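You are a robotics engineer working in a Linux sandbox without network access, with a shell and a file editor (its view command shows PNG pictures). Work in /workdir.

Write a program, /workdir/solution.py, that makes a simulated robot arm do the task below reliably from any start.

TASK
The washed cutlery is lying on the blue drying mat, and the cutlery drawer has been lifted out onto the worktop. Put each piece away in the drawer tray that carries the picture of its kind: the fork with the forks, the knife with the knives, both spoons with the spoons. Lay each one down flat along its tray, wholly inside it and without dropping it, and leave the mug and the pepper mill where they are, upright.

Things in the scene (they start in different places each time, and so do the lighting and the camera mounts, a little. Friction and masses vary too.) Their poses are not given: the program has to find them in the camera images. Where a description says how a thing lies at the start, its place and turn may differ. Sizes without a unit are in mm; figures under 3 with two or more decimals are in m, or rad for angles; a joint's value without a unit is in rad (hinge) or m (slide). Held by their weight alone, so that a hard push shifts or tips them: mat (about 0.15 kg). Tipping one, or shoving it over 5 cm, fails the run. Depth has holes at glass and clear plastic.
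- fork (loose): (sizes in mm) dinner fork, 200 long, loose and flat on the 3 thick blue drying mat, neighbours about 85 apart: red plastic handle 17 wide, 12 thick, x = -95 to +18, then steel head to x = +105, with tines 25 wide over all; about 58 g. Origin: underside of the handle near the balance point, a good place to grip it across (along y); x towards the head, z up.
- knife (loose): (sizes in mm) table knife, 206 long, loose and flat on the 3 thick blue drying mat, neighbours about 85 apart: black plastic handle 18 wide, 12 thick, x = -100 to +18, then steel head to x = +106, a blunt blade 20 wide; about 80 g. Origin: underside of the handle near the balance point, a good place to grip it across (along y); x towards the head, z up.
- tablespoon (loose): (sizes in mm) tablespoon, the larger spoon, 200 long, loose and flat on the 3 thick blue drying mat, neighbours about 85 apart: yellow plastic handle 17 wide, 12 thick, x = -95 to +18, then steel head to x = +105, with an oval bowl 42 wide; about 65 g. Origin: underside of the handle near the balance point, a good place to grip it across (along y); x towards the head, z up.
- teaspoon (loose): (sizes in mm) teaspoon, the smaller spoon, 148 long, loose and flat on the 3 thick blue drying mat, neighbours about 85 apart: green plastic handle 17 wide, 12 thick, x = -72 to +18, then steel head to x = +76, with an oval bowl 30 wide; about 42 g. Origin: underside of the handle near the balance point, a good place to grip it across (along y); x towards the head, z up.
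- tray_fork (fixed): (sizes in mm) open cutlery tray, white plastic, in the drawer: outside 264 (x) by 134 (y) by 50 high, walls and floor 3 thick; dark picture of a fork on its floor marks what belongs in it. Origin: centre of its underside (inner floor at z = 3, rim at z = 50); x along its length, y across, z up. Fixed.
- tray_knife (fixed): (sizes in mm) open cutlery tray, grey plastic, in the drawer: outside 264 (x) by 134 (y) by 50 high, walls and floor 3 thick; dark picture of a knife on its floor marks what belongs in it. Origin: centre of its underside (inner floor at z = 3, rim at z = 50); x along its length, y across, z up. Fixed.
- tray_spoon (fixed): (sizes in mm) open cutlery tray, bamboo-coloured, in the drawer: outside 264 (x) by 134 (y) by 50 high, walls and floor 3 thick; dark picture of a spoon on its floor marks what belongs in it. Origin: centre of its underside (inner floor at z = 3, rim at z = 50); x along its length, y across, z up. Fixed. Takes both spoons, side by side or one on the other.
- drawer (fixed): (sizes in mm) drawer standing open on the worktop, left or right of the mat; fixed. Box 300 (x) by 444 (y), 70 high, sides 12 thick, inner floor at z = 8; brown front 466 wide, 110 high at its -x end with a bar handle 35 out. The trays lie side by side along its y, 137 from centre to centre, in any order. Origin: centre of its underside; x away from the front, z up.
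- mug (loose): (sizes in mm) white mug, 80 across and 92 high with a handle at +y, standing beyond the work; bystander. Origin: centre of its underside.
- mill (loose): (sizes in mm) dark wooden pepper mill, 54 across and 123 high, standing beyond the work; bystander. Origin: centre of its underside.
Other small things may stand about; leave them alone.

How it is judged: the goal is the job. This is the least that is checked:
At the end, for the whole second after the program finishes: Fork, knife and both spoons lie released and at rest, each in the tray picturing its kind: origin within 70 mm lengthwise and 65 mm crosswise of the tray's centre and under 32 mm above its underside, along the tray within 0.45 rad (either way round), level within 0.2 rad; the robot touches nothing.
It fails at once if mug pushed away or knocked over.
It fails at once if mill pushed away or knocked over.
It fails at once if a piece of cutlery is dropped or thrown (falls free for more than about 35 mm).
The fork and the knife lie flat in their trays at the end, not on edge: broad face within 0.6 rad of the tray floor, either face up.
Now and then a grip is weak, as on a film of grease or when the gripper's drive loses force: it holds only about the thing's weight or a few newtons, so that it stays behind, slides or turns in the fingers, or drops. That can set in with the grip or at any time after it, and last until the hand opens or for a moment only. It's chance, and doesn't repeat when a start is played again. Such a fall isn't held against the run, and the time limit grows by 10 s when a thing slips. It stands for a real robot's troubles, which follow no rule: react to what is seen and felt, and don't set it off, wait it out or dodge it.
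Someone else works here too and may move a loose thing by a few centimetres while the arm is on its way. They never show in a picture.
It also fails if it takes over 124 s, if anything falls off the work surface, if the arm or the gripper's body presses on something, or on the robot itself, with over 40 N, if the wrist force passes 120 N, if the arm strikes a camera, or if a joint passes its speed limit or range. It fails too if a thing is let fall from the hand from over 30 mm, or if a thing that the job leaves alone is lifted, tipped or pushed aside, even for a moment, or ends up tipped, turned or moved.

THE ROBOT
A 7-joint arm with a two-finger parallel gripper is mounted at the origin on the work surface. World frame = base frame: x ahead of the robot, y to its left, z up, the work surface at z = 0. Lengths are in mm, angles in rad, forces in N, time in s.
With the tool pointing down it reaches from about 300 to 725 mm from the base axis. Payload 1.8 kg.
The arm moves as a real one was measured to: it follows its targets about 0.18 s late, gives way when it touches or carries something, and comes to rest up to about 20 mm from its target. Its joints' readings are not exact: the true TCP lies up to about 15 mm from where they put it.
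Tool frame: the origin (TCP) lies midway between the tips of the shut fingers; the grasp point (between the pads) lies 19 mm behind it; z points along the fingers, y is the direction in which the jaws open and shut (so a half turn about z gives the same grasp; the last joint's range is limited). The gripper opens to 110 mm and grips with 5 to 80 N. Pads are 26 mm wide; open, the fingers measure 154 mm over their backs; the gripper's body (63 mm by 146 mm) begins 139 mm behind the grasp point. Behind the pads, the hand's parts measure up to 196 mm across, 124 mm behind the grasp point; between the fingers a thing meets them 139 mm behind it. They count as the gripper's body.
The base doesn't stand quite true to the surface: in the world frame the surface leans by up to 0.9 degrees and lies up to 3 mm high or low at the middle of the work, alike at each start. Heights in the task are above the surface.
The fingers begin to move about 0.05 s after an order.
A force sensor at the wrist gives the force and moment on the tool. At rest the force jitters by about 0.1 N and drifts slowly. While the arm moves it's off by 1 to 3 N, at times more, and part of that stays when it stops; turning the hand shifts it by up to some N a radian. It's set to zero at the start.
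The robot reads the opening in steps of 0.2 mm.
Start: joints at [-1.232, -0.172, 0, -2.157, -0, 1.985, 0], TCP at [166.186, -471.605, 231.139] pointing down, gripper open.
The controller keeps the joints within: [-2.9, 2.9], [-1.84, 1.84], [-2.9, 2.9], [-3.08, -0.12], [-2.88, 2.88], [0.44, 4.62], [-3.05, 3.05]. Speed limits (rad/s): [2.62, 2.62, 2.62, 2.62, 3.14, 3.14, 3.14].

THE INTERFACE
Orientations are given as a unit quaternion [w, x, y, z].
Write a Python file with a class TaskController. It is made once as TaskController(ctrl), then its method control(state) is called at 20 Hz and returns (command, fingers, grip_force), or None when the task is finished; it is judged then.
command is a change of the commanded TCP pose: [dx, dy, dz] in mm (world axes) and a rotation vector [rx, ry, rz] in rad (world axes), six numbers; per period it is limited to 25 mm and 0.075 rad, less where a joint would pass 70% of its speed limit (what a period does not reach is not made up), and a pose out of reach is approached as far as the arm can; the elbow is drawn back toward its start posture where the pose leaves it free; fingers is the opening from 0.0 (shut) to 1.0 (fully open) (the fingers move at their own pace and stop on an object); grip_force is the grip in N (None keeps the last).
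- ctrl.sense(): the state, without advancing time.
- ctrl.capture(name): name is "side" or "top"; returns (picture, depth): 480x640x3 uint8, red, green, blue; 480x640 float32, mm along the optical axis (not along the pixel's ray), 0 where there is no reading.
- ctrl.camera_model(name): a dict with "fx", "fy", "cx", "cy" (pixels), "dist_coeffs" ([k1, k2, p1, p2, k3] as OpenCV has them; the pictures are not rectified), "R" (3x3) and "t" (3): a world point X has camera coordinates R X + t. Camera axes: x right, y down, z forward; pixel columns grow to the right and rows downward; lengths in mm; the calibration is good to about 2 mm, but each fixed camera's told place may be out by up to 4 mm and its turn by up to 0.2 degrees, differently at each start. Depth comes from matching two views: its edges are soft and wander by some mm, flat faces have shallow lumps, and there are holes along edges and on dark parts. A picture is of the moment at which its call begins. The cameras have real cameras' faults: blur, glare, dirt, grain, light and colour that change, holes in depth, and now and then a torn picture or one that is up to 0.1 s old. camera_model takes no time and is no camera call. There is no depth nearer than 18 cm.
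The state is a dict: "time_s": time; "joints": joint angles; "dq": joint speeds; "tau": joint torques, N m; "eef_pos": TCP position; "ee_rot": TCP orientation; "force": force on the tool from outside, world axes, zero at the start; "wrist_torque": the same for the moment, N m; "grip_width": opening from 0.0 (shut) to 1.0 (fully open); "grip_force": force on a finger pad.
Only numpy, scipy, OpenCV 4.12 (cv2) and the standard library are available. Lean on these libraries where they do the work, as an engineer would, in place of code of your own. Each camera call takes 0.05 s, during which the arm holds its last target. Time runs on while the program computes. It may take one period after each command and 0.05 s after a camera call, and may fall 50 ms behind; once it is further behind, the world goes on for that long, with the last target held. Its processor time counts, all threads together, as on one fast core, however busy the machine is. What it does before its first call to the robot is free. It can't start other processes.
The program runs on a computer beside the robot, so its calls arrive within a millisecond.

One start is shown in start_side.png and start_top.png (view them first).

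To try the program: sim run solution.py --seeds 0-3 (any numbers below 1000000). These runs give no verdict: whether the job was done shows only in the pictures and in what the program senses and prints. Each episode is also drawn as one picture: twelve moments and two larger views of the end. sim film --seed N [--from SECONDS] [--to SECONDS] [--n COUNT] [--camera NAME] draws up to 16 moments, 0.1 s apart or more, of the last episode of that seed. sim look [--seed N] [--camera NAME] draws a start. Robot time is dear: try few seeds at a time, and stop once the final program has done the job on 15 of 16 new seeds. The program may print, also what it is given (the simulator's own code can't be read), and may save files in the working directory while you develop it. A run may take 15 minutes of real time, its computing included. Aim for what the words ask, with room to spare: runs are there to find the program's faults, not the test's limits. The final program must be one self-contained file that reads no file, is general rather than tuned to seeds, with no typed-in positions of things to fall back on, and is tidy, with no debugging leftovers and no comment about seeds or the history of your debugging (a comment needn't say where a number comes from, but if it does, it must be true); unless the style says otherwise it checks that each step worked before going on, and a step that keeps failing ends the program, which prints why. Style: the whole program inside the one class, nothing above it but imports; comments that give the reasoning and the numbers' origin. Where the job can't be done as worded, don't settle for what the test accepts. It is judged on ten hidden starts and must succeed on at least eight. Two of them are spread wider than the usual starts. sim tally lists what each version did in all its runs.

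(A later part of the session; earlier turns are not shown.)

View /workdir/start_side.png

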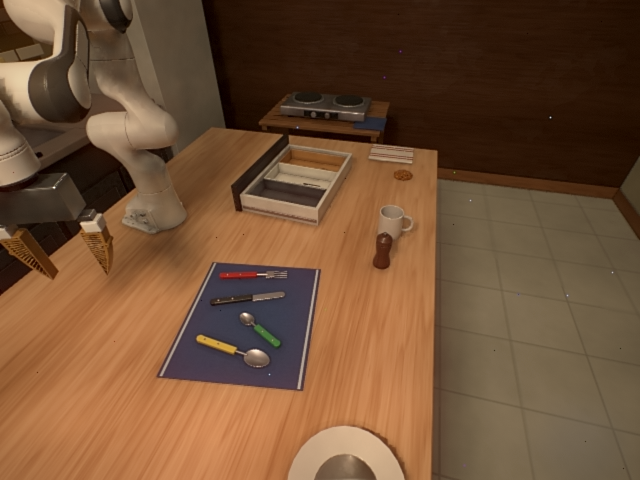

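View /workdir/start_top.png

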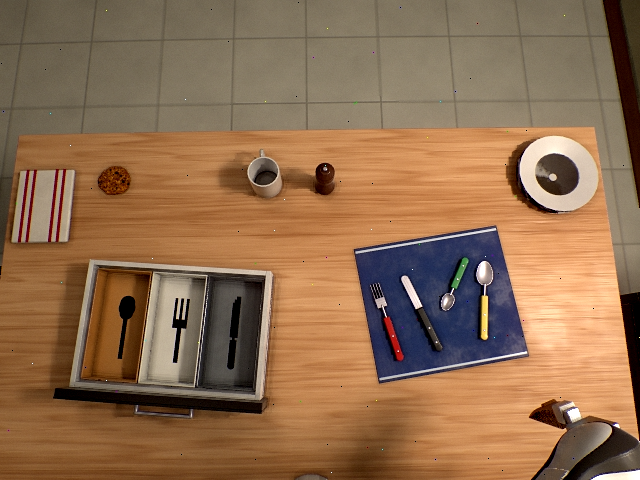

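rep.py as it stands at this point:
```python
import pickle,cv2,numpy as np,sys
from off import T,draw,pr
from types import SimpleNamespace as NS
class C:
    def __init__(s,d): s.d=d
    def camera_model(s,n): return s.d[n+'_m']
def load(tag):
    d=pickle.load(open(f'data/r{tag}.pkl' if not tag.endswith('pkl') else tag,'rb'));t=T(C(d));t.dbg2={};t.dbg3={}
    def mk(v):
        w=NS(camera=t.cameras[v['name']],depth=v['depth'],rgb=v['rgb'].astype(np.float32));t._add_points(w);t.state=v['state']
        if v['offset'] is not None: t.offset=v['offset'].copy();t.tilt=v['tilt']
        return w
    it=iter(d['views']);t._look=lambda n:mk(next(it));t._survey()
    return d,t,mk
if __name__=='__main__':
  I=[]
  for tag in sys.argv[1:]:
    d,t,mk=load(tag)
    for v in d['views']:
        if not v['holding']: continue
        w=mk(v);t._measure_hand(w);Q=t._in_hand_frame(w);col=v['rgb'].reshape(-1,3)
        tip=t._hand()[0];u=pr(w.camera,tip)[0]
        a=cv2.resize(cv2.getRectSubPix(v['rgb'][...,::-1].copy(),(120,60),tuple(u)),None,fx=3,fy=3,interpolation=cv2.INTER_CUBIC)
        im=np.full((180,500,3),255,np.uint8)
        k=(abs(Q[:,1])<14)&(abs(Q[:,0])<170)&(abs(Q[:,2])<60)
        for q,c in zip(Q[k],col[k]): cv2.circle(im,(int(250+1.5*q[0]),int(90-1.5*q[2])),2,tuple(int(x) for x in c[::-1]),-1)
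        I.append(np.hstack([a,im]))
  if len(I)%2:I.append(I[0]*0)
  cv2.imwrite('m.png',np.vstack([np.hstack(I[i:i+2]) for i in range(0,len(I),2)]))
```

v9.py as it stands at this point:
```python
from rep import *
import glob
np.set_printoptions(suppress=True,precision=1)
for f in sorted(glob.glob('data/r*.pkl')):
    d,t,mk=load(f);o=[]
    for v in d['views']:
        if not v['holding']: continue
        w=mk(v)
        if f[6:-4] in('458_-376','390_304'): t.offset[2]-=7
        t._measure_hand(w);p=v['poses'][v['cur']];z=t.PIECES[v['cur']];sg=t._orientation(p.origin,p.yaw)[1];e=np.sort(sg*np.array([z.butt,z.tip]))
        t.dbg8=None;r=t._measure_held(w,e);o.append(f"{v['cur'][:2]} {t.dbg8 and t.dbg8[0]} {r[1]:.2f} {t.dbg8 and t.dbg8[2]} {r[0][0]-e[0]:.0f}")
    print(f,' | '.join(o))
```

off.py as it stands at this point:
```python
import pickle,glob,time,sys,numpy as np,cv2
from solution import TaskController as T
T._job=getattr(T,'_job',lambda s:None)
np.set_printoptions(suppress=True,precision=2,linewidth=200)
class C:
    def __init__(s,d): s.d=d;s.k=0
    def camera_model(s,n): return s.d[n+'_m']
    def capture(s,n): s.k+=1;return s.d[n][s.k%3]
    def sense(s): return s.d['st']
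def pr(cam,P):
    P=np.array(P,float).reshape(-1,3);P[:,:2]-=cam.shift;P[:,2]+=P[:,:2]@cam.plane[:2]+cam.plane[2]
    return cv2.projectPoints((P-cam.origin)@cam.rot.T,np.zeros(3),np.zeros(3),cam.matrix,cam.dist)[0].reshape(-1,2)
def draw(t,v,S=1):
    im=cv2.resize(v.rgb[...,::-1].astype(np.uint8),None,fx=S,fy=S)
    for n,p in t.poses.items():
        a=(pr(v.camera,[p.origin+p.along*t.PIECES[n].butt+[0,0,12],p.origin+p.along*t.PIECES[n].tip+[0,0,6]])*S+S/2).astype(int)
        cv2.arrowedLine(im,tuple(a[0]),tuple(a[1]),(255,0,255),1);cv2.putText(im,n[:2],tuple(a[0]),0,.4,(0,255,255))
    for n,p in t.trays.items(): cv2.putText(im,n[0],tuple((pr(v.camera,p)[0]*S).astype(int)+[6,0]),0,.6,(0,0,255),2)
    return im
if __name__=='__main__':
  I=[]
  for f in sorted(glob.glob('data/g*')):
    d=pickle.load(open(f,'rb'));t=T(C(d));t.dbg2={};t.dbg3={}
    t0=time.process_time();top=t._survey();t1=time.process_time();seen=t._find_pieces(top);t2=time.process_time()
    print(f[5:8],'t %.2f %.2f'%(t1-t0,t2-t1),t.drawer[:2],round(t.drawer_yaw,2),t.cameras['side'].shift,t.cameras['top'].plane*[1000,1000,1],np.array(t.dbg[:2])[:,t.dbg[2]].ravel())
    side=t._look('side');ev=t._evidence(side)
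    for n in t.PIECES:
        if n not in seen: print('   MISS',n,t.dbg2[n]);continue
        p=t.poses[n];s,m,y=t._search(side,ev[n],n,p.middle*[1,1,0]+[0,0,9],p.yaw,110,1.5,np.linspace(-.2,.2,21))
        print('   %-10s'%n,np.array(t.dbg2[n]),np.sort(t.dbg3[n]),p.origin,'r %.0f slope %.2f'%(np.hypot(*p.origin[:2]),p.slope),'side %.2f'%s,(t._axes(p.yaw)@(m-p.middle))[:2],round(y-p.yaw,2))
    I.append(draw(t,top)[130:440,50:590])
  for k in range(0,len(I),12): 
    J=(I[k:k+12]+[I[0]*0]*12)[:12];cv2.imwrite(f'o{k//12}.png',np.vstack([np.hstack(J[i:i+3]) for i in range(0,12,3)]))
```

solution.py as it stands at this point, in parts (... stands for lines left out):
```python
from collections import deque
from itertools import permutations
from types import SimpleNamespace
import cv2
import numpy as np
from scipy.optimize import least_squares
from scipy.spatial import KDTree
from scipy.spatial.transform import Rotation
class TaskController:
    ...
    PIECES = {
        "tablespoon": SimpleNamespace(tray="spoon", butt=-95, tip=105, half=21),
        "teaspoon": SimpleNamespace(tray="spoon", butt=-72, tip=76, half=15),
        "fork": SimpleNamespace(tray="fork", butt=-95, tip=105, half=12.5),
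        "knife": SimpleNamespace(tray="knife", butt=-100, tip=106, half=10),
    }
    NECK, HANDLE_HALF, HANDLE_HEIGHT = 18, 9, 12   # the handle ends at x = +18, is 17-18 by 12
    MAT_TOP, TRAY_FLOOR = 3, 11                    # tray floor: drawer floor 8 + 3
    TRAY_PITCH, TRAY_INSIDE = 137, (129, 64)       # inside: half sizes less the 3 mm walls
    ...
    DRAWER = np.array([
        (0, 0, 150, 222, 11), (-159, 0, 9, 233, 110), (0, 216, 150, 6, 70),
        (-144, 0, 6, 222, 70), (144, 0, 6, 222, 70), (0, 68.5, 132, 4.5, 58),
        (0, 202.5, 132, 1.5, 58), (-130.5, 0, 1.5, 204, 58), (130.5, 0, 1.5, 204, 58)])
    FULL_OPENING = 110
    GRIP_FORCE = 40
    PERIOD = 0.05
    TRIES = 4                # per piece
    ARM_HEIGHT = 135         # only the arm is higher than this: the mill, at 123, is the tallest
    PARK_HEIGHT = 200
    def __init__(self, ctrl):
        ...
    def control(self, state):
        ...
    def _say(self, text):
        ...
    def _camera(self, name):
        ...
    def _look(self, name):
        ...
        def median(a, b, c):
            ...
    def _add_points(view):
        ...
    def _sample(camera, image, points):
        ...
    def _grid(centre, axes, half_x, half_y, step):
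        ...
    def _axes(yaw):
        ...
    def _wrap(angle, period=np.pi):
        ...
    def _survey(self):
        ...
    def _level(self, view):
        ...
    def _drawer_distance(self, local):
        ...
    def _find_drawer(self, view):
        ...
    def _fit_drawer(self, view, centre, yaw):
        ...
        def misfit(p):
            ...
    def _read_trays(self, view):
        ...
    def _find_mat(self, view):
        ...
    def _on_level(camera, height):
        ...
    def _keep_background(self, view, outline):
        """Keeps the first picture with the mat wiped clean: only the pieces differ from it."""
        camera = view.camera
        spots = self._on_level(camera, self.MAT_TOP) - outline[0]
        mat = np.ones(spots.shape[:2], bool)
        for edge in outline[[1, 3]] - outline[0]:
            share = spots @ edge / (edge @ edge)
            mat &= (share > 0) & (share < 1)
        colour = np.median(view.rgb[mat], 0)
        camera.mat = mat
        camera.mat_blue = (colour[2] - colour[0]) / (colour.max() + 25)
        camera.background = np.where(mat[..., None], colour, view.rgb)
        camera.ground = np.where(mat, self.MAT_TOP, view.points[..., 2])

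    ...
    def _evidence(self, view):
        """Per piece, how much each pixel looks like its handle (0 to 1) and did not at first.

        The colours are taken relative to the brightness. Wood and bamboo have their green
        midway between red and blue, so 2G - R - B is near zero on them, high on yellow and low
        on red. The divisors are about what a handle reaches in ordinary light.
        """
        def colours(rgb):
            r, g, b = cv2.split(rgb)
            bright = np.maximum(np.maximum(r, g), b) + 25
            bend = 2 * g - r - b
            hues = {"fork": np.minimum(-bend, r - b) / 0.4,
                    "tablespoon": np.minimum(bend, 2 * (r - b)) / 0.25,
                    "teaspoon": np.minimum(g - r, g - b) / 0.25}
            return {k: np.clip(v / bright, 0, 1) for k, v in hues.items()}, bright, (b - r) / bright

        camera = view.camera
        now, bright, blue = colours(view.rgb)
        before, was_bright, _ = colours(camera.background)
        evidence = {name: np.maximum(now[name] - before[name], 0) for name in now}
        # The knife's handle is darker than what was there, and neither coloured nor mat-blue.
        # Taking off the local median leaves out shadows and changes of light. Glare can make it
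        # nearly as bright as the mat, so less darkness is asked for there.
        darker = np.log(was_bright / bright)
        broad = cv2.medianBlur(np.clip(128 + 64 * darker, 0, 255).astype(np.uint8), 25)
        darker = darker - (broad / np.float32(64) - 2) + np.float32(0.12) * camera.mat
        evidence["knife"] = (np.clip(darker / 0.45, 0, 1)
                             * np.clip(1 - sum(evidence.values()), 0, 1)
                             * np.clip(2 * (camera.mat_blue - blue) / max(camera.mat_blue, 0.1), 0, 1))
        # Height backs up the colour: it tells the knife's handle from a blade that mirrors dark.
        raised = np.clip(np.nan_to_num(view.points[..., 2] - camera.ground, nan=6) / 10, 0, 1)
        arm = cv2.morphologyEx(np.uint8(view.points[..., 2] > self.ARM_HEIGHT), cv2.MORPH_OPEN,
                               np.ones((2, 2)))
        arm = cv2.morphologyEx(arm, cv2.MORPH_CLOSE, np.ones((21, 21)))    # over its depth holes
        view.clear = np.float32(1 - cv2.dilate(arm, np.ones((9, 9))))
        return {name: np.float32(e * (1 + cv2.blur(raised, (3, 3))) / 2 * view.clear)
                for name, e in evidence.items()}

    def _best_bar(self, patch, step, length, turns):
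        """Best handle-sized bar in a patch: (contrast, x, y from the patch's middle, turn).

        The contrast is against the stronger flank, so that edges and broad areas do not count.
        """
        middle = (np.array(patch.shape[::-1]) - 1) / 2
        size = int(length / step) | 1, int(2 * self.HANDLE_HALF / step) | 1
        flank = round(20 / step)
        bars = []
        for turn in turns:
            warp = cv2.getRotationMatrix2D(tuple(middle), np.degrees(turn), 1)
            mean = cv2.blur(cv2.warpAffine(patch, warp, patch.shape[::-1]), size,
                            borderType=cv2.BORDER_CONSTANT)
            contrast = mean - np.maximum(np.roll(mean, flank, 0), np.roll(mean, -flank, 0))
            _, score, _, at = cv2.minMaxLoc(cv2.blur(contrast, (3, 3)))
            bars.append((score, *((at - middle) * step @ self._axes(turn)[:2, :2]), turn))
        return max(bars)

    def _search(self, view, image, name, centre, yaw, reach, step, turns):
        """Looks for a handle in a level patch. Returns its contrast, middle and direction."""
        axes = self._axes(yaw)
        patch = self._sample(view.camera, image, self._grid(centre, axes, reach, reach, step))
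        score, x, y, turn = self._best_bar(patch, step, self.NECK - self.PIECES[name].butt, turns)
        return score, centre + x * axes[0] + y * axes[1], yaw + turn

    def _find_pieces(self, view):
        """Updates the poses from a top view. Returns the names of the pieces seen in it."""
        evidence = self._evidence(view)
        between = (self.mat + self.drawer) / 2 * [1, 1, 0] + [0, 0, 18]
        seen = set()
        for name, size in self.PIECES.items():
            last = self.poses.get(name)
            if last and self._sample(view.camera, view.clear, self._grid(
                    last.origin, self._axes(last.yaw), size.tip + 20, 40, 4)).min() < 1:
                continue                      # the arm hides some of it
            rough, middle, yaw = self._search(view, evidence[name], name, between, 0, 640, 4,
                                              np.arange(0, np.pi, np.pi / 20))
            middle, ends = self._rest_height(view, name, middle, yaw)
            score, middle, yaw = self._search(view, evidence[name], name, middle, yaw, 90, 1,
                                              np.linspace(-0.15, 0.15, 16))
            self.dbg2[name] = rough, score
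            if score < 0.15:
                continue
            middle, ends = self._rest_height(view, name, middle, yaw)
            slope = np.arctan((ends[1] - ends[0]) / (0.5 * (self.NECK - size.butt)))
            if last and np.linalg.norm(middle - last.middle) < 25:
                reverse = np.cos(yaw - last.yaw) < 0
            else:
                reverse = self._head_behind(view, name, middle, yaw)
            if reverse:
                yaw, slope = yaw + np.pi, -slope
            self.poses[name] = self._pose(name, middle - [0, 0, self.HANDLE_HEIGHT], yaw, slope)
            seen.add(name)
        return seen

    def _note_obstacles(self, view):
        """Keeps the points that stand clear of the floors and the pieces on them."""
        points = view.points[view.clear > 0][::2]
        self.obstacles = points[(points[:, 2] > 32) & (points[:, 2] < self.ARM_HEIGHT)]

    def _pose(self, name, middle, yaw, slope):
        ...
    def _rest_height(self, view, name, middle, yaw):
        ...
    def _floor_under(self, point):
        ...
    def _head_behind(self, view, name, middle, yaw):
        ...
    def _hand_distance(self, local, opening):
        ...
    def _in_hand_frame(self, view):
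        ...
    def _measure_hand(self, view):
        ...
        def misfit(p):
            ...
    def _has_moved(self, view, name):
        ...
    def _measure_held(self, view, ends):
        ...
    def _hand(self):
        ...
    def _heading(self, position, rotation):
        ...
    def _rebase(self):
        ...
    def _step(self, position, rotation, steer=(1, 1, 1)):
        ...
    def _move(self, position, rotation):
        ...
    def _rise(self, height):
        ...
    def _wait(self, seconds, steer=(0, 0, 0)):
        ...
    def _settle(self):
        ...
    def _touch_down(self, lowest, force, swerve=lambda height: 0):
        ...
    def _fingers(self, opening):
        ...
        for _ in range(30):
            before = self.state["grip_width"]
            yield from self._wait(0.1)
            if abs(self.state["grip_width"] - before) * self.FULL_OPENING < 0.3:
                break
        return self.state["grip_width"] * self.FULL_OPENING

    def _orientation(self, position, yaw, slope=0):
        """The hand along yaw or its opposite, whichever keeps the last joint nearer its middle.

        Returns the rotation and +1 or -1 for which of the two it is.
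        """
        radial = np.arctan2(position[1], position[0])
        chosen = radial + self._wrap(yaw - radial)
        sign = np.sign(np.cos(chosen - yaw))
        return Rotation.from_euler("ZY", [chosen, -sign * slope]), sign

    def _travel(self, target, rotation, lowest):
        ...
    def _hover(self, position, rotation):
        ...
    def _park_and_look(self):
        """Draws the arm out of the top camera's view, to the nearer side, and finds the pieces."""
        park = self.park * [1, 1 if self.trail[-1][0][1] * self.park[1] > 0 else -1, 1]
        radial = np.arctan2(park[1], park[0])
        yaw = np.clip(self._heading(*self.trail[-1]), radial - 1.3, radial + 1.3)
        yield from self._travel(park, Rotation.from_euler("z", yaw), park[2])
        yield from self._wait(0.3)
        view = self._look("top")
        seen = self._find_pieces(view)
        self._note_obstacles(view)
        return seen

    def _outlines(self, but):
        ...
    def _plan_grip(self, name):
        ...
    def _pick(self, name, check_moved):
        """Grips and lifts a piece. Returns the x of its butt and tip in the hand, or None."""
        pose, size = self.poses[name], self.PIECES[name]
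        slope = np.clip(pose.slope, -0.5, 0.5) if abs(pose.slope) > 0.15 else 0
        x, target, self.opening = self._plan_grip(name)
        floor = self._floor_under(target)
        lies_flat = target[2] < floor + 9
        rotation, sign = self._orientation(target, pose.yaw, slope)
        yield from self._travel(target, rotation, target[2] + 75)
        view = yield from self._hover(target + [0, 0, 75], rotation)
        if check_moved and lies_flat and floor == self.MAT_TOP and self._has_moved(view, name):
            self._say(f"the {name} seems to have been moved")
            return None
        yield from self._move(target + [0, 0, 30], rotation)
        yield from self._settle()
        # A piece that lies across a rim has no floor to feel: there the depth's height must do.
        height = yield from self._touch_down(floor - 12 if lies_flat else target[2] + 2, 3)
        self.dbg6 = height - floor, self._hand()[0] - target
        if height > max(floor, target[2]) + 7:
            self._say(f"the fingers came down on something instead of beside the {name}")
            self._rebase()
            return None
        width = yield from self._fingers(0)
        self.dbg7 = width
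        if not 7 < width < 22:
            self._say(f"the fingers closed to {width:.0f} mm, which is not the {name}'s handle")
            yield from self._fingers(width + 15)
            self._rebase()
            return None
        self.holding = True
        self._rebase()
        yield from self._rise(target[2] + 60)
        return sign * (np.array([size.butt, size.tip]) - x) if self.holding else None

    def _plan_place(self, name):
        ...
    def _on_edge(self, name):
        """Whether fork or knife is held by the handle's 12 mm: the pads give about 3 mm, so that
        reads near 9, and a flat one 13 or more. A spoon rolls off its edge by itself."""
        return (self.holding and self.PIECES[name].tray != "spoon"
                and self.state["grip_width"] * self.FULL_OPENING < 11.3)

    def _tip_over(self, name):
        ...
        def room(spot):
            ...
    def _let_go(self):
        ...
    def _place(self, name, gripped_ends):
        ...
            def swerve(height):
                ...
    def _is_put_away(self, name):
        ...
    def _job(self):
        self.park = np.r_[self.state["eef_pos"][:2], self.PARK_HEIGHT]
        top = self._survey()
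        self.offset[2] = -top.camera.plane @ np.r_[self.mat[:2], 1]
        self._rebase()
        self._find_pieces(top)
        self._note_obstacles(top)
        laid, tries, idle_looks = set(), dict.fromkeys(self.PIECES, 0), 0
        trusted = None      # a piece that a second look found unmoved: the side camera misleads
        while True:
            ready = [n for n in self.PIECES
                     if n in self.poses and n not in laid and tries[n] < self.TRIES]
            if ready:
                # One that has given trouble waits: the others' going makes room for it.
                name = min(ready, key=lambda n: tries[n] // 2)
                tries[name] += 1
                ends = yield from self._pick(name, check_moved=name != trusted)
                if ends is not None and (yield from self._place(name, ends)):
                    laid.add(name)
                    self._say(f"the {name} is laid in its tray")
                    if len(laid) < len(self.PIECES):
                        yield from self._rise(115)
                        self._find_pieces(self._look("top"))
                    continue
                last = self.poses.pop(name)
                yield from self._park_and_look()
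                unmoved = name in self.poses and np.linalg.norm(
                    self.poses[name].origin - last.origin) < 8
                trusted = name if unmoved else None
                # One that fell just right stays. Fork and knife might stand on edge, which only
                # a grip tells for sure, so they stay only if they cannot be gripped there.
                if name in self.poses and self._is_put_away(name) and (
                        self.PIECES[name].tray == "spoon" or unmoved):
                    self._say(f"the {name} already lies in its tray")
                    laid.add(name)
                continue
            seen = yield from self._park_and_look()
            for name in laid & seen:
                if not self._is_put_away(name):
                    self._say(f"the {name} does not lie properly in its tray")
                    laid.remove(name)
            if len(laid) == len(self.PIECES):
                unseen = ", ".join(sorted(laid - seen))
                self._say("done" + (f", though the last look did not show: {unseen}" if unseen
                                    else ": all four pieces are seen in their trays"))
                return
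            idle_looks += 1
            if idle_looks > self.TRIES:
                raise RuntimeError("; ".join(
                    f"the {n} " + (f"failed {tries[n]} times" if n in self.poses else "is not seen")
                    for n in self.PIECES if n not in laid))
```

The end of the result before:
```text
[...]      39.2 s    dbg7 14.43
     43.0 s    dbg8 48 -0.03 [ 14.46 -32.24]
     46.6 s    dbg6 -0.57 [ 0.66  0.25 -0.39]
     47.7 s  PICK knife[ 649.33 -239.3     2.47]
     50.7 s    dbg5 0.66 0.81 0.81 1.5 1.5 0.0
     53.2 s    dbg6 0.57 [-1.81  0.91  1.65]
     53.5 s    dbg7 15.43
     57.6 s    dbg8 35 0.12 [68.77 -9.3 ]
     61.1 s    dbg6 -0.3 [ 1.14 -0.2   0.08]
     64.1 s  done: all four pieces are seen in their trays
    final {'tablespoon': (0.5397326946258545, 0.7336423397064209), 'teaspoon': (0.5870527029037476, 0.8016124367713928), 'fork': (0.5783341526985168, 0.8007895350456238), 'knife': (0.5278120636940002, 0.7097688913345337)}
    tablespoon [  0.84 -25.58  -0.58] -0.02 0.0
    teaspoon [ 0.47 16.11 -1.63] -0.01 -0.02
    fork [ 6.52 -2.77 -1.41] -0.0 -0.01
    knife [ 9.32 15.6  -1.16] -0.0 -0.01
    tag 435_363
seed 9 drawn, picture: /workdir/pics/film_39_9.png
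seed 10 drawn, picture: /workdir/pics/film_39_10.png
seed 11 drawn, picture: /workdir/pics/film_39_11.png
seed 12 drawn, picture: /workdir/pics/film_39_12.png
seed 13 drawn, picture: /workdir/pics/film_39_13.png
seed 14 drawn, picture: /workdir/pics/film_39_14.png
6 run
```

```bash
cd /workdir; cat > v11.py <<'E'
from rep import *
I=[]
for tag in sys.argv[1:]:
    d,t,mk=load(tag);v=[v for v in d['views'] if v['name']=='top'][-1];w=mk(v);ev=t._evidence(w)
    ra=np.clip(np.nan_to_num(w.points[...,2]-w.camera.ground,nan=-1)/12,0,1)
    E=np.dstack([ev['tablespoon']+ev['knife'],ev['teaspoon']+ev['tablespoon']+ev['knife']*.5,ev['fork']+ev['tablespoon']])
    I.append(np.hstack([v['rgb'][...,::-1],(E.clip(0,1)*255).astype(np.uint8),np.dstack([(ra*255).astype(np.uint8)]*3)])[120:460])
cv2.imwrite('m.png',np.vstack(I))
E
python3 v11.py 542_304 397_-344 577_277 419_-313
```

View /workdir/m.png

View /workdir/pics/part_3_8.png

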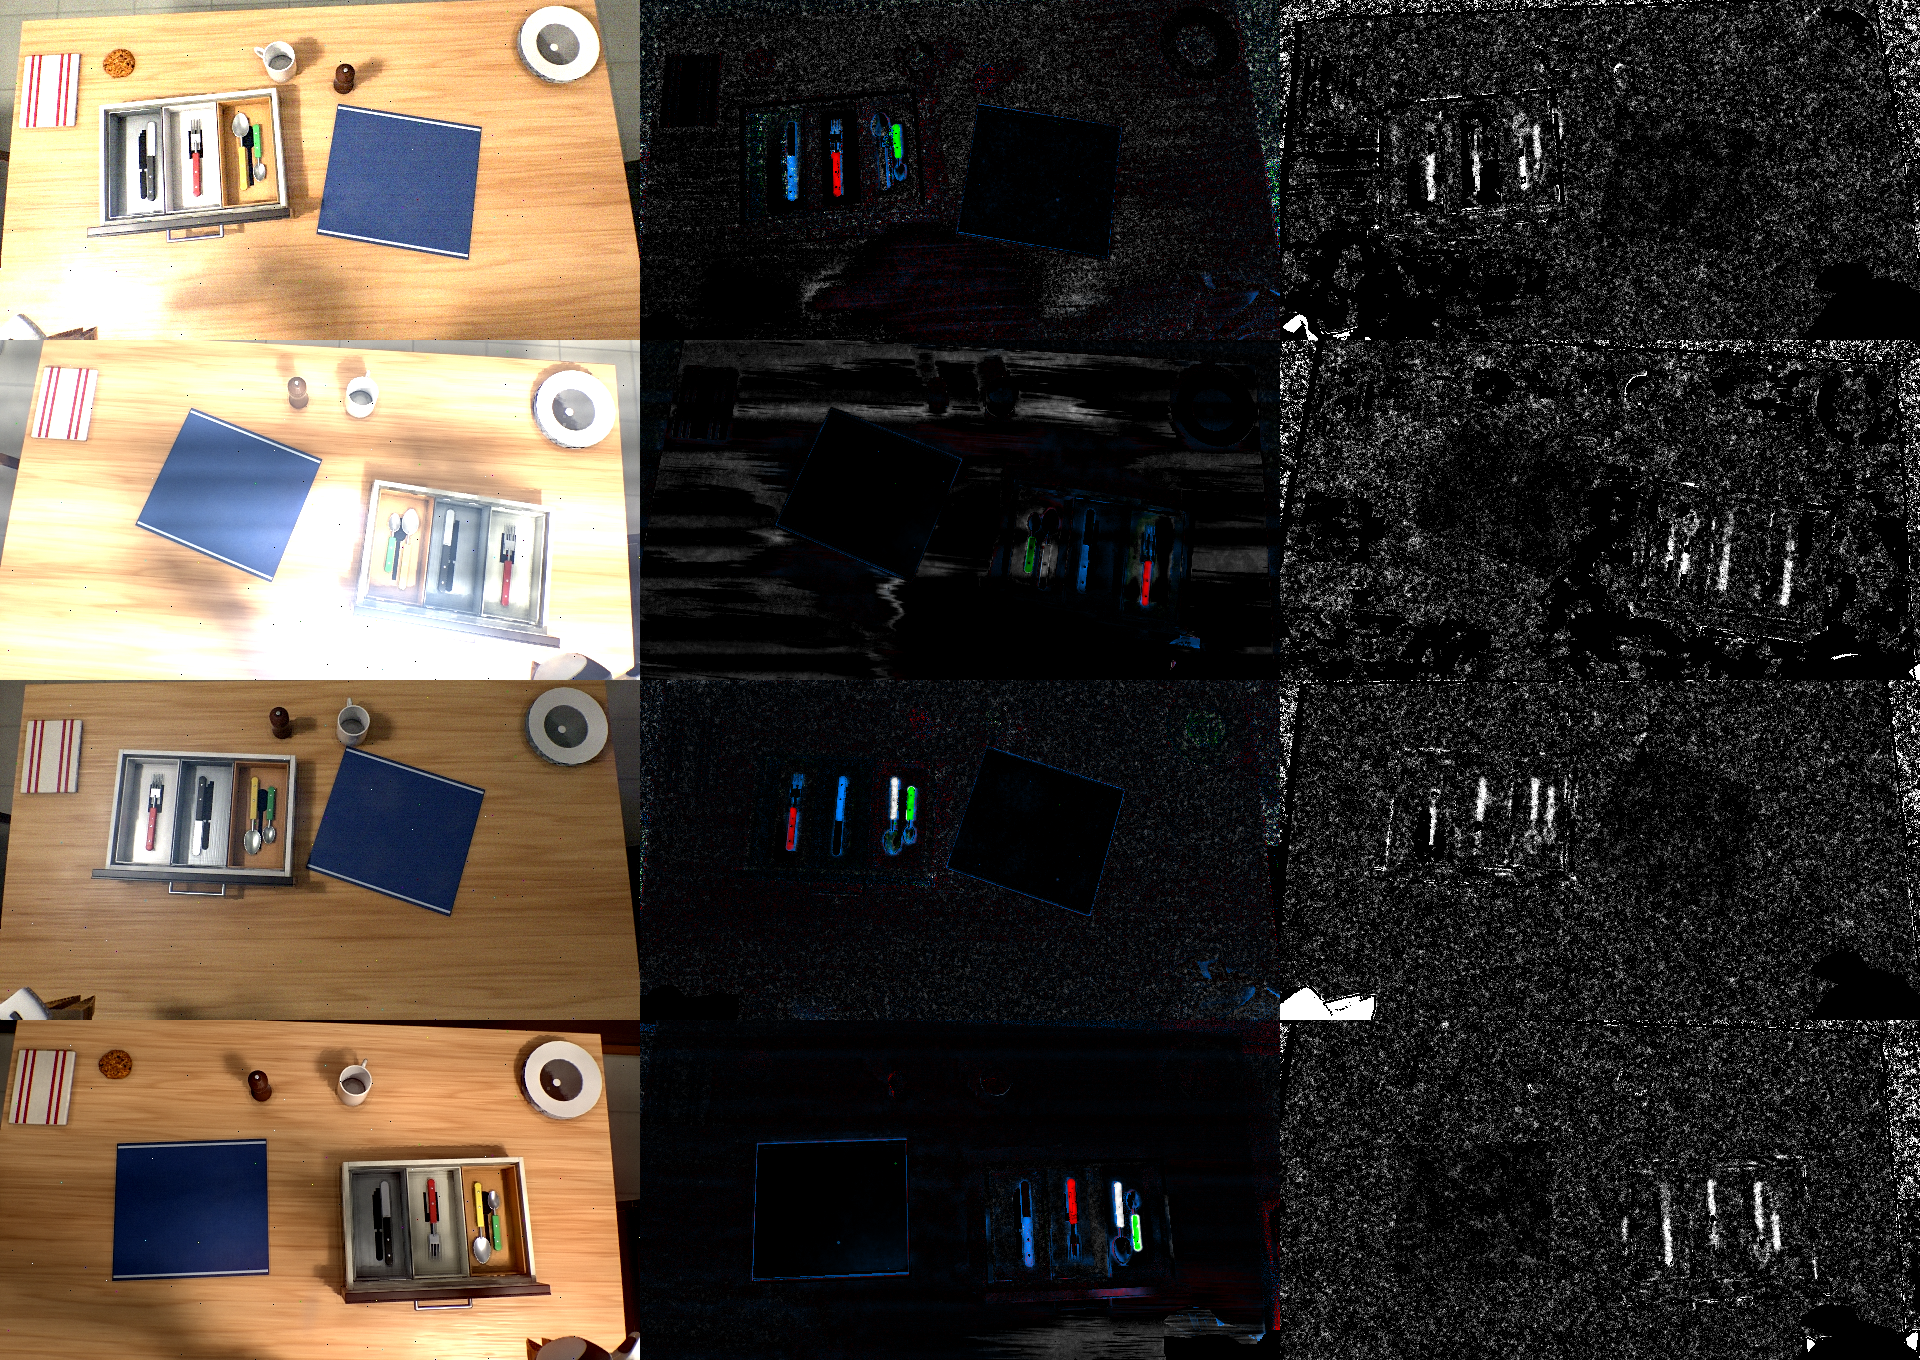

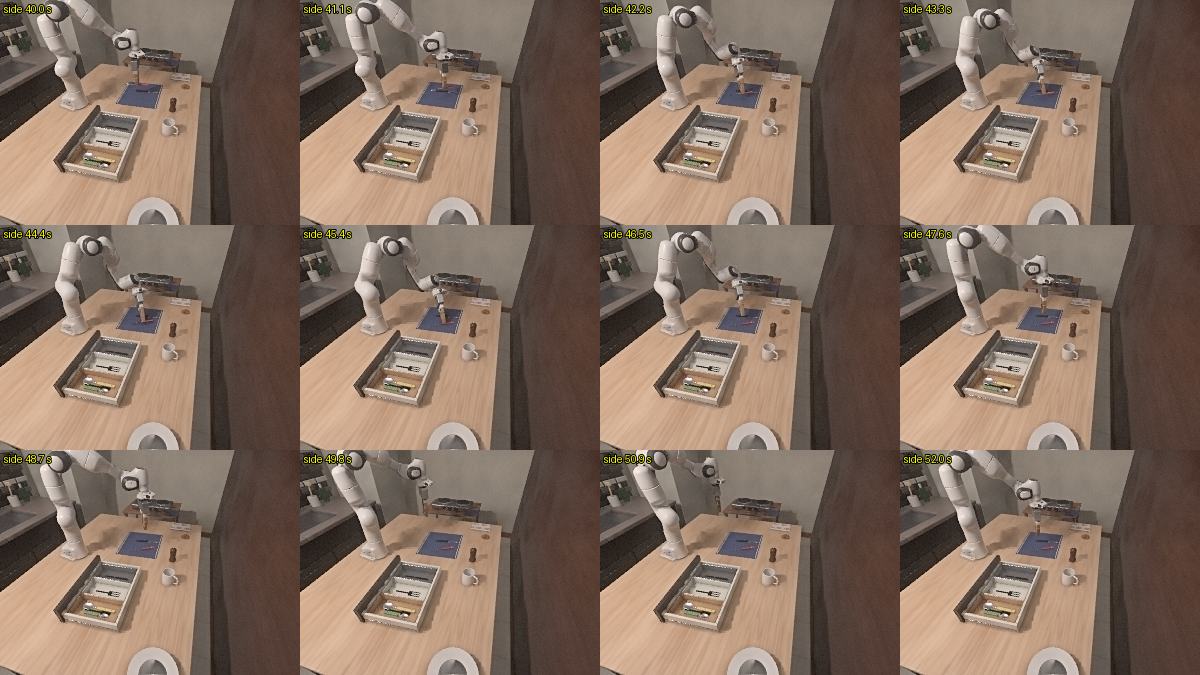

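```bash
cd /workdir; python3 - <<'E'
s=open('solution.py').read()
def rep(a,b,new,incl=False):
    global s
    i=s.index(a); j=s.index(b,i) if b else len(s)
    s=s[:i]+new+s[j:]
def sub(a,b):
    global s
    assert s.count(a)==1,a
    s=s.replace(a,b)
sub('''        camera.ground = np.where(mat, self.MAT_TOP, view.points[..., 2])
''','''        heights = view.points[..., 2]
        known = cv2.blur(np.float32(np.isfinite(heights)), (21, 21))
        around = cv2.blur(np.nan_to_num(heights), (21, 21)) / np.maximum(known, 1e-3)
        ground = cv2.medianBlur(np.where(np.isfinite(heights), heights, around), 3)
        camera.ground = np.where(mat, self.MAT_TOP, ground)
''')
rep("        # Height backs up","        arm = cv2.morph","")
rep("        return {name: np.float32(e *","    def _best_bar",'''        # Height backs up the colour: it tells a handle from overexposed wood, which turns yellow,
        # and from a blade that mirrors something dark. A hole in the depth is given the doubt.
        rise = view.points[..., 2] - camera.ground
        view.raised = np.clip(cv2.blur(np.nan_to_num(rise), (3, 3)) / 10, 0, 1) * view.clear
        support = np.clip(cv2.blur(np.nan_to_num(rise, nan=6), (3, 3)) / 10, 0, 1)
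        weight = (0.25 + 0.75 * support) * view.clear
        return {name: np.float32(e * weight) for name, e in evidence.items()}

''')
rep("    def _find_pieces","    def _note_obstacles",'''    def _find_pieces(self, view, names):
        """Updates these pieces' poses from a top view. Returns the names of those seen in it."""
        evidence = self._evidence(view)

        def in_view(name):
            last = self.poses.get(name)
            return not last or self._sample(view.camera, view.clear, self._grid(
                last.origin, self._axes(last.yaw), self.PIECES[name].tip + 20, 40, 4)).min() > 0.9

        names = [name for name in names if in_view(name)]
        everywhere = (self.mat + self.drawer) / 2 * [1, 1, 0], 640
        seen = {name for name in names if self._locate(view, evidence[name], name, *everywhere, 0.2)}
        # Glare can wash a colour out. Such a piece is the raised bar that no other accounts for:
        # near where it was, or anywhere if it is the only one missing.
        for name in [name for name in names if name not in seen]:
            raised = view.raised.copy()
            for other, pose in self.poses.items():
                if other != name:
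                    size = self.PIECES[other]
                    local = (view.points - pose.origin) @ self._axes(pose.yaw).T
                    raised[(abs(local[..., 0]) < size.tip + 5) & (abs(local[..., 1]) < size.half + 4)] = 0
            if name in self.poses:
                where = self.poses[name].middle * [1, 1, 0], 120
            elif len(self.poses) == len(self.PIECES) - 1:
                where = everywhere
            else:
                continue
            if self._locate(view, raised, name, *where, 0.3):
                seen.add(name)
        return seen

    def _locate(self, view, image, name, centre, reach, least):
        """Finds a handle roughly, then to 1 mm at its height. Notes the pose if it is distinct."""
        size, last = self.PIECES[name], self.poses.get(name)
        # 18 mm is between the tops of handles on the mat and in a tray.
        _, middle, yaw = self._search(view, image, name, centre + [0, 0, 18], 0, reach, 4,
                                      np.arange(0, np.pi, np.pi / 20))
        middle, _ = self._rest_height(view, name, middle, yaw)
        score, middle, yaw = self._search(view, image, name, middle, yaw, 90, 1,
                                          np.linspace(-0.15, 0.15, 16))
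        middle, ends = self._rest_height(view, name, middle, yaw)
        self.dbg2[name] = round(score,2), round(middle[2] - self._floor_under(middle),1), least
        if score < least or middle[2] < self._floor_under(middle) + 3:
            return False
        slope = np.arctan((ends[1] - ends[0]) / (0.5 * (self.NECK - size.butt)))
        if last and np.linalg.norm(middle - last.middle) < 25:
            reverse = np.cos(yaw - last.yaw) < 0
        else:
            reverse = self._head_behind(view, name, middle, yaw)
        if reverse:
            yaw, slope = yaw + np.pi, -slope
        self.poses[name] = self._pose(name, middle - [0, 0, self.HANDLE_HEIGHT], yaw, slope)
        return True

''')
sub("seen = self._find_pieces(view)","seen = self._find_pieces(view, self.PIECES)")
sub("self._find_pieces(top)","self._find_pieces(top, self.PIECES)")
sub('''self._find_pieces(self._look("top"))''','''self._find_pieces(self._look("top"), [n for n in self.poses if n not in laid])''')
open('solution.py','w').write(s)
E
sed -i 's/t._find_pieces(top)/t._find_pieces(top,t.PIECES)/' off.py
cat > v12.py <<'E'
from rep import *
import glob,time
np.set_printoptions(suppress=True,precision=1,linewidth=200)
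for f in sorted(glob.glob('data/r*.pkl')):
    d,t,mk=load(f);v=[v for v in d['views'] if v['name']=='top'][-1];w=mk(v);t.poses={}
    t0=time.process_time();seen=t._find_pieces(w,t.PIECES)
    print(f[6:-4],'%.2f'%(time.process_time()-t0),[(n[:2],*map(float,t.dbg2[n]),n in seen and bool(t._is_put_away(n))) for n in t.PIECES])
    # height only
    o=[]
    for n in t.PIECES:
        keep=dict(t.poses);p=t.poses.pop(n,None)
        if p is None: continue
        E=t._evidence;t._evidence=lambda v:{k:x*0 for k,x in E(v).items()}
        r=t._find_pieces(w,[n]);del t._evidence
        o.append((n[:2],float(t.dbg2[n][0]),r and (t._axes(p.yaw)@(t.poses[n].origin-p.origin))[:2].round().tolist()));t.poses=keep
    print('     ',o)
    L=d['log']
    for i in range(1,len(L)):
        if L[i-1][4] and not L[i][4] and L[i][3]==0:
            print('  slip',[(round(l[0]['grip_width']*110,1),round(l[0]['grip_force'])) for l in L[i-20:i+1]])
E
OMP_NUM_THREADS=1 python3 v12.py; python3 off.py | grep -v ^g | awk '{print $1,$2,$3,$4}' | sort -k2 | head -12
```

```text
390_304 0.15 [('ta', 0.82, 11.7, 0.2, True), ('te', 0.72, 10.4, 0.2, True), ('fo', 0.74, 10.4, 0.2, False), ('kn', 0.71, 11.5, 0.2, True)]
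      [('ta', 0.76, [3.0, -1.0]), ('te', 0.75, [2.0, 2.0]), ('fo', 0.67, [2.0, 0.0]), ('kn', 0.75, [2.0, -0.0])]
397_-344 0.20 [('ta', 0.53, 48.8, 0.3, False), ('te', 0.22, 11.1, 0.2, True), ('fo', 0.54, 10.1, 0.2, True), ('kn', 0.36, 9.2, 0.2, True)]
      [('ta', 0.53, [0.0, 0.0]), ('te', 0.62, [4.0, 1.0]), ('fo', 0.74, [1.0, -2.0]), ('kn', 0.67, [3.0, -3.0])]
414_356 0.14 [('ta', 0.79, 10.5, 0.2, True), ('te', 0.78, 11.5, 0.2, True), ('fo', 0.78, 11.4, 0.2, True), ('kn', 0.61, 10.7, 0.2, True)]
      [('ta', 0.73, [4.0, 1.0]), ('te', 0.73, [0.0, -1.0]), ('fo', 0.73, [2.0, -2.0]), ('kn', 0.66, [4.0, 1.0])]
419_-313 0.14 [('ta', 0.77, 10.7, 0.2, True), ('te', 0.74, 11.1, 0.2, True), ('fo', 0.73, 10.3, 0.2, True), ('kn', 0.65, 11.3, 0.2, True)]
      [('ta', 0.74, [3.0, -0.0]), ('te', 0.72, [2.0, 0.0]), ('fo', 0.67, [1.0, -1.0]), ('kn', 0.72, [2.0, -0.0])]
  slip [(48.0, 2), (48.0, 2), (48.0, 2), (48.0, 1), (48.0, 1), (38.8, 0), (22.1, 0), (15.4, 40), (15.4, 40), (15.4, 40), (15.4, 40), (15.9, 12), (17.2, 5), (17.4, 4), (17.4, 4), (17.2, 4), (17.2, 4), (16.7, 4), (11.2, 0), (4.0, 0), (1.5, 0)]
  slip [(48.0, 2), (48.0, 2), (48.0, 2), (48.0, 1), (48.0, 1), (38.8, 0), (22.1, 0), (13.9, 40), (13.9, 40), (13.9, 40), (13.9, 40), (16.9, 7), (17.4, 3), (17.4, 3), (17.4, 3), (17.4, 3), (17.4, 3), (16.9, 3), (11.9, 0), (4.2, 0), (1.5, 0)]
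424_372 0.14 [('ta', 0.67, 11.1, 0.2, True), ('te', 0.77, 11.5, 0.2, True), ('fo', 0.36, 10.7, 0.2, True), ('kn', 0.64, 12.2, 0.2, True)]
      [('ta', 0.71, [2.0, -1.0]), ('te', 0.69, [0.0, 0.0]), ('fo', 0.71, [15.0, -0.0]), ('kn', 0.73, [2.0, 0.0])]
435_363 0.13 [('ta', 0.75, 11.3, 0.2, True), ('te', 0.81, 11.0, 0.2, True), ('fo', 0.81, 11.2, 0.2, True), ('kn', 0.73, 11.1, 0.2, True)]
      [('ta', 0.7, [2.0, -2.0]), ('te', 0.77, [0.0, 0.0]), ('fo', 0.73, [-1.0, -0.0]), ('kn', 0.68, [4.0, 1.0])]
439_321 0.13 [('ta', 0.57, 10.7, 0.2, True), ('te', 0.71, 11.3, 0.2, True), ('fo', 0.61, 10.4, 0.2, True), ('kn', 0.69, 10.9, 0.2, True)]
      [('ta', 0.44, [10.0, 0.0]), ('te', 0.75, [5.0, -1.0]), ('fo', 0.65, [2.0, 0.0]), ('kn', 0.66, [-80.0, -1.0])]
  slip [(48.0, 1), (38.8, 0), (22.1, 0), (14.4, 40), (14.4, 40), (14.4, 40), (13.7, 30), (16.2, 5), (16.4, 3), (16.4, 3), (16.4, 3), (16.4, 3), (16.4, 3), (16.4, 3), (16.4, 3), (16.4, 3), (16.4, 3), (15.9, 3), (10.0, 0), (3.5, 0), (1.2, 0)]
458_-376 0.13 [('ta', 0.78, 9.7, 0.2, True), ('te', 0.75, 11.4, 0.2, True), ('fo', 0.81, 10.8, 0.2, True), ('kn', 0.62, 10.9, 0.2, True)]
      [('ta', 0.75, [3.0, 0.0]), ('te', 0.72, [1.0, 1.0]), ('fo', 0.73, [1.0, -0.0]), ('kn', 0.74, [4.0, -3.0])]
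460_-283 0.14 [('ta', 0.7, 10.6, 0.2, True), ('te', 0.77, 10.9, 0.2, True), ('fo', 0.76, 11.3, 0.2, True), ('kn', 0.58, 11.5, 0.2, True)]
      [('ta', 0.72, [1.0, -1.0]), ('te', 0.75, [-1.0, 1.0]), ('fo', 0.75, [1.0, -2.0]), ('kn', 0.73, [2.0, 0.0])]
460_-386 0.14 [('ta', 0.61, 9.4, 0.2, True), ('te', 0.81, 12.4, 0.2, True), ('fo', 0.78, 9.6, 0.2, True), ('kn', 0.59, 11.3, 0.2, True)]
      [('ta', 0.68, [-0.0, -2.0]), ('te', 0.59, [4.0, 5.0]), ('fo', 0.65, [0.0, 1.0]), ('kn', 0.71, [4.0, -4.0])]
519_-329 0.14 [('ta', 0.79, 10.1, 0.2, True), ('te', 0.75, 10.7, 0.2, True), ('fo', 0.8, 11.3, 0.2, True), ('kn', 0.68, 11.3, 0.2, True)]
      [('ta', 0.71, [2.0, 0.0]), ('te', 0.73, [2.0, 1.0]), ('fo', 0.73, [1.0, -1.0]), ('kn', 0.73, [2.0, -3.0])]
528_-155 0.14 [('ta', 0.73, 11.0, 0.2, True), ('te', 0.68, 11.1, 0.2, True), ('fo', 0.38, 11.0, 0.2, True), ('kn', 0.42, 10.1, 0.2, True)]
      [('ta', 0.69, [1.0, 2.0]), ('te', 0.7, [4.0, 2.0]), ('fo', 0.72, [9.0, 0.0]), ('kn', 0.72, [3.0, -3.0])]
533_304 0.14 [('ta', 0.76, 10.2, 0.2, True), ('te', 0.78, 11.1, 0.2, True), ('fo', 0.83, 11.3, 0.2, True), ('kn', 0.72, 11.9, 0.2, True)]
      [('ta', 0.67, [-1.0, 1.0]), ('te', 0.77, [3.0, 1.0]), ('fo', 0.7, [2.0, 0.0]), ('kn', 0.71, [4.0, -2.0])]
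542_304 0.18 [('ta', 0.7, 56.6, 0.3, False), ('te', 0.7, 9.8, 0.2, True), ('fo', 0.7, 10.2, 0.2, True), ('kn', 0.62, 10.8, 0.2, True)]
      [('ta', 0.7, [0.0, 0.0]), ('te', 0.77, [-11.0, -376.0]), ('fo', 0.72, [2.0, 0.0]), ('kn', 0.73, [3.0, 2.0])]
  slip [(48.0, 1), (38.8, 0), (22.1, 0), (13.9, 40), (13.9, 40), (13.9, 40), (14.4, 30), (17.2, 6), (17.4, 4), (17.4, 4), (17.4, 4), (17.4, 4), (17.4, 4), (17.4, 4), (17.4, 4), (17.4, 4), (17.2, 4), (16.7, 4), (12.2, 0), (4.2, 0), (1.5, 0)]
577_277 0.14 [('ta', 0.68, 9.6, 0.2, True), ('te', 0.66, 10.3, 0.2, True), ('fo', 0.49, 10.4, 0.2, True), ('kn', 0.72, 10.6, 0.2, True)]
      [('ta', 0.72, [2.0, 1.0]), ('te', 0.69, [2.0, 2.0]), ('fo', 0.71, [2.0, 0.0]), ('kn', 0.65, [2.0, 0.0])]
tablespoon [ 0.34 10.4
knife [ 0.39 11.3
knife [ 0.4 10.6
knife [ 0.47 11.2
knife [ 0.51 11.1
fork [ 0.52 10.4
tablespoon [ 0.54 10.4
knife [ 0.57 10.
knife [ 0.6 11.3
knife [ 0.66 12.2
knife [ 0.67 10.7
knife [ 0.67 11.4
```

```bash
cd /workdir; cat > v13.py <<'E'
from rep import *
I=[]
for tag in ('397_-344','542_304'):
    d,t,mk=load(tag);v=[v for v in d['views'] if v['name']=='top'][-1];w=mk(v);t.poses={};t._find_pieces(w,t.PIECES);print(t.poses['tablespoon'].origin)
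    I.append(np.hstack([draw(t,w),np.dstack([(w.raised*255).astype(np.uint8)]*3)]))
cv2.imwrite('m.png',np.vstack(I))
E
python3 v13.py
```

View /workdir/m.png

```text
[ 559.3  -247.58   38.11]
[550.29  89.14  55.26]
```

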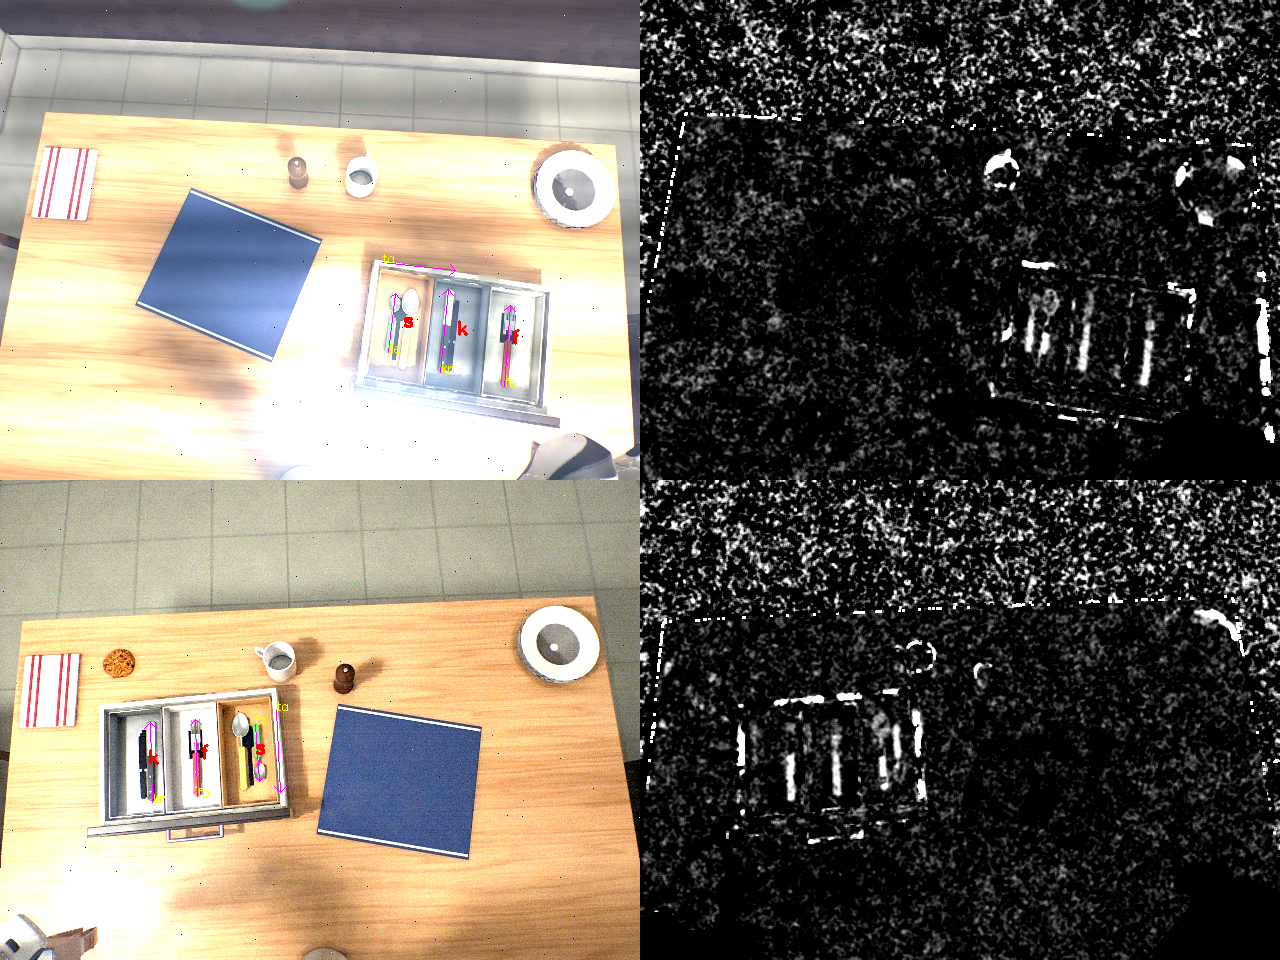

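```bash
cd /workdir; python3 - <<'E'
s=open('solution.py').read()
def sub(a,b):
    global s
    assert s.count(a)==1,a
    s=s.replace(a,b)
sub('''        view.raised = np.clip(cv2.blur(np.nan_to_num(rise), (3, 3)) / 10, 0, 1) * view.clear
''','''        # Height alone is trusted only near the floors, as the depth wanders along the rims.
        low = 1 - cv2.dilate(np.float32(abs(view.points[..., 2] - 10) > 30), np.ones((5, 5)))
        view.raised = np.clip(cv2.blur(np.nan_to_num(rise), (3, 3)) / 10, 0, 1) * low * view.clear
''')
sub('''        width = yield from self._fingers(0)
        self.dbg7 = width
        if not 7 < width < 22:
            self._say(f"the fingers closed to {width:.0f} mm, which is not the {name}'s handle")
            yield from self._fingers(width + 15)
            self._rebase()
            return None
''','''        width = yield from self._fingers(0)
        self.dbg7 = width
        if 7 < width < 22 and not self._grips_firmly():
            self._say(f"the grip on the {name} is weak: taking hold again")
            yield from self._fingers(width + 10)
            width = yield from self._fingers(0)
        if not 7 < width < 22:
            self._say(f"the fingers closed to {width:.0f} mm, which is not the {name}'s handle")
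            yield from self._fingers(width + 15)
            self._rebase()
            return None
''')
sub('''    def _orientation(''','''    def _grips_firmly(self):
        return self.state["grip_force"] > self.force / 2

    def _orientation(''')
sub('''        return (self.holding and self.PIECES[name].tray != "spoon"
''','''        return (self.holding and self._grips_firmly() and self.PIECES[name].tray != "spoon"
''')
open('solution.py','w').write(s)
E
OMP_NUM_THREADS=1 python3 v12.py | grep -A1 -e ^397 -e ^542 -e ^439
cat > mv_tail.py <<'E'

_D=TaskController
class TaskController(_D):
    PLAN={'tablespoon':(0,25,True),'teaspoon':(0,-22,False),'fork':(30,0,False),'knife':(-28,5,True)}
    def _pick(s,name,check_moved):
        if not hasattr(s,'did'): s.did=set()
        if name not in s.did:
            s.did.add(name);a,b,check_moved=s.PLAN[name];p=s.poses[name];ax=s._axes(p.yaw)
            s.poses[name]=s._pose(name,p.middle+a*ax[0]+b*ax[1],p.yaw,0);s._say(f'INJECT {s.PLAN[name]}')
        return (yield from super()._pick(name,check_moved=check_moved))
E
cat solution.py dbg_tail.py > t.py; cat t.py mv_tail.py > tm.py; sim run tm.py --seeds 15 | grep -v dbg4
```

```text
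397_-344 0.21 [('ta', 0.42, 7.0, 0.3, False), ('te', 0.22, 11.1, 0.2, True), ('fo', 0.54, 10.1, 0.2, True), ('kn', 0.36, 9.2, 0.2, True)]
      [('ta', 0.42, [0.0, 0.0]), ('te', 0.7, [2.0, 1.0]), ('fo', 0.74, [1.0, -2.0]), ('kn', 0.67, [3.0, -3.0])]
--
439_321 0.15 [('ta', 0.57, 10.7, 0.2, True), ('te', 0.71, 11.3, 0.2, True), ('fo', 0.61, 10.4, 0.2, True), ('kn', 0.69, 10.9, 0.2, True)]
      [('ta', 0.44, [10.0, 0.0]), ('te', 0.76, [5.0, -1.0]), ('fo', 0.65, [2.0, 0.0]), ('kn', 0.69, [-80.0, -1.0])]
--
542_304 0.22 [('ta', 0.52, 12.1, 0.3, True), ('te', 0.7, 9.8, 0.2, True), ('fo', 0.7, 10.2, 0.2, True), ('kn', 0.62, 10.8, 0.2, True)]
      [('ta', 0.52, [0.0, 0.0]), ('te', 0.71, [1.0, 1.0]), ('fo', 0.72, [2.0, 0.0]), ('kn', 0.74, [3.0, 3.0])]
seed 15: ran (105.41 s, 1.16 s of it while the program computed)
  peaks (forces smoothed over 0.04 s; joint_speed as a share of its limit): {'wrist_N': 8.87, 'joint_speed': 0.39}
  printed:
      0.3 s  INJECT (0, 25, True)
      0.3 s  PICK tablespoon[593.18 272.31   0.39]
      5.1 s    dbg5 0.46 0.1 0.75 0.0 25.5 0.0
      5.1 s  the tablespoon seems to have been moved
      8.0 s  PICK tablespoon[589.43 296.79   2.4 ]
     10.5 s    dbg5 0.45 0.72 0.72 0.0 0.0 -0.06
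     13.5 s    dbg6 -1.07 [-0.32  0.44 -0.14]
     13.8 s    dbg7 14.43
     18.2 s    dbg8 264 0.06 [ 3.72 -2.41]
     21.5 s    dbg6 0.69 [-0.44  0.09  0.89]
     21.8 s  the tablespoon is laid in its tray
     22.6 s  INJECT (0, -22, False)
     22.6 s  PICK teaspoon[573.75 403.22   1.5 ]
     29.1 s    dbg6 10.56 [-1.62 -1.19 12.55]
     29.1 s  the fingers came down on something instead of beside the teaspoon
     31.9 s  PICK teaspoon[571.03 381.5    1.17]
     34.2 s    dbg5 0.51 0.71 0.72 0.0 1.5 0.0
     37.2 s    dbg6 -1.96 [-0.52  0.73  0.3 ]
     37.6 s    dbg7 14.43
     42.4 s    dbg8 120 0.03 [100.37  -3.86]
     45.6 s    dbg6 0.87 [ 0.02 -0.28  1.06]
     46.0 s  the teaspoon is laid in its tray
     46.8 s  INJECT (30, 0, False)
     46.8 s  PICK fork[662.55 236.71   1.22]
     53.1 s    dbg6 0.34 [-0.05  0.02  2.81]
     53.5 s    dbg7 11.2
     54.0 s  the fork is on edge: tipping it over on the mat
     65.8 s  PICK fork[579.59 212.71   1.06]
     68.4 s    dbg5 0.38 0.49 0.49 1.5 0.0 0.0
     71.4 s    dbg6 -1.16 [-0.52  1.5   1.19]
     71.8 s    dbg7 14.43
     75.5 s    dbg8 119 0.0 [ 13.16 -32.83]
     79.5 s    dbg6 0.78 [ 0.39 -0.08  0.97]
     79.9 s  the fork is laid in its tray
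     80.7 s  INJECT (-28, 5, True)
     80.7 s  PICK knife[658.59 133.94   2.15]
     84.0 s    dbg5 0.53 0.44 0.66 33.0 3.0 0.0
     84.0 s  the knife seems to have been moved
     87.4 s  PICK knife[631.41 125.43   2.53]
     90.3 s    dbg5 0.57 0.66 0.68 4.5 1.5 0.0
     93.3 s    dbg6 -0.53 [-0.42  1.52  0.45]
     93.6 s    dbg7 15.43
     96.8 s    dbg8 175 0.09 [13.41  1.3 ]
    100.7 s    dbg6 0.14 [ 0.44 -0.13  0.27]
    101.0 s  the knife is laid in its tray
    103.8 s  done: all four pieces are seen in their trays
    final {'tablespoon': (0.79, np.float64(11.6), 0.2), 'teaspoon': (0.7, np.float64(10.3), 0.2), 'fork': (0.59, np.float64(10.4), 0.2), 'knife': (0.71, np.float64(11.2), 0.2)}
    tablespoon [ 0.27 21.97 -1.11] -0.02 -0.02
    teaspoon [ -0.73 -18.51  -2.11] -0.02 -0.01
    fork [ 5.57 -0.41 -1.76] -0.02 -0.0
    knife [  5.85 -19.76   0.81] -0.02 0.04
    tag 449_-313
seed 15 drawn, picture: /workdir/pics/film_40_15.png
1 run
```

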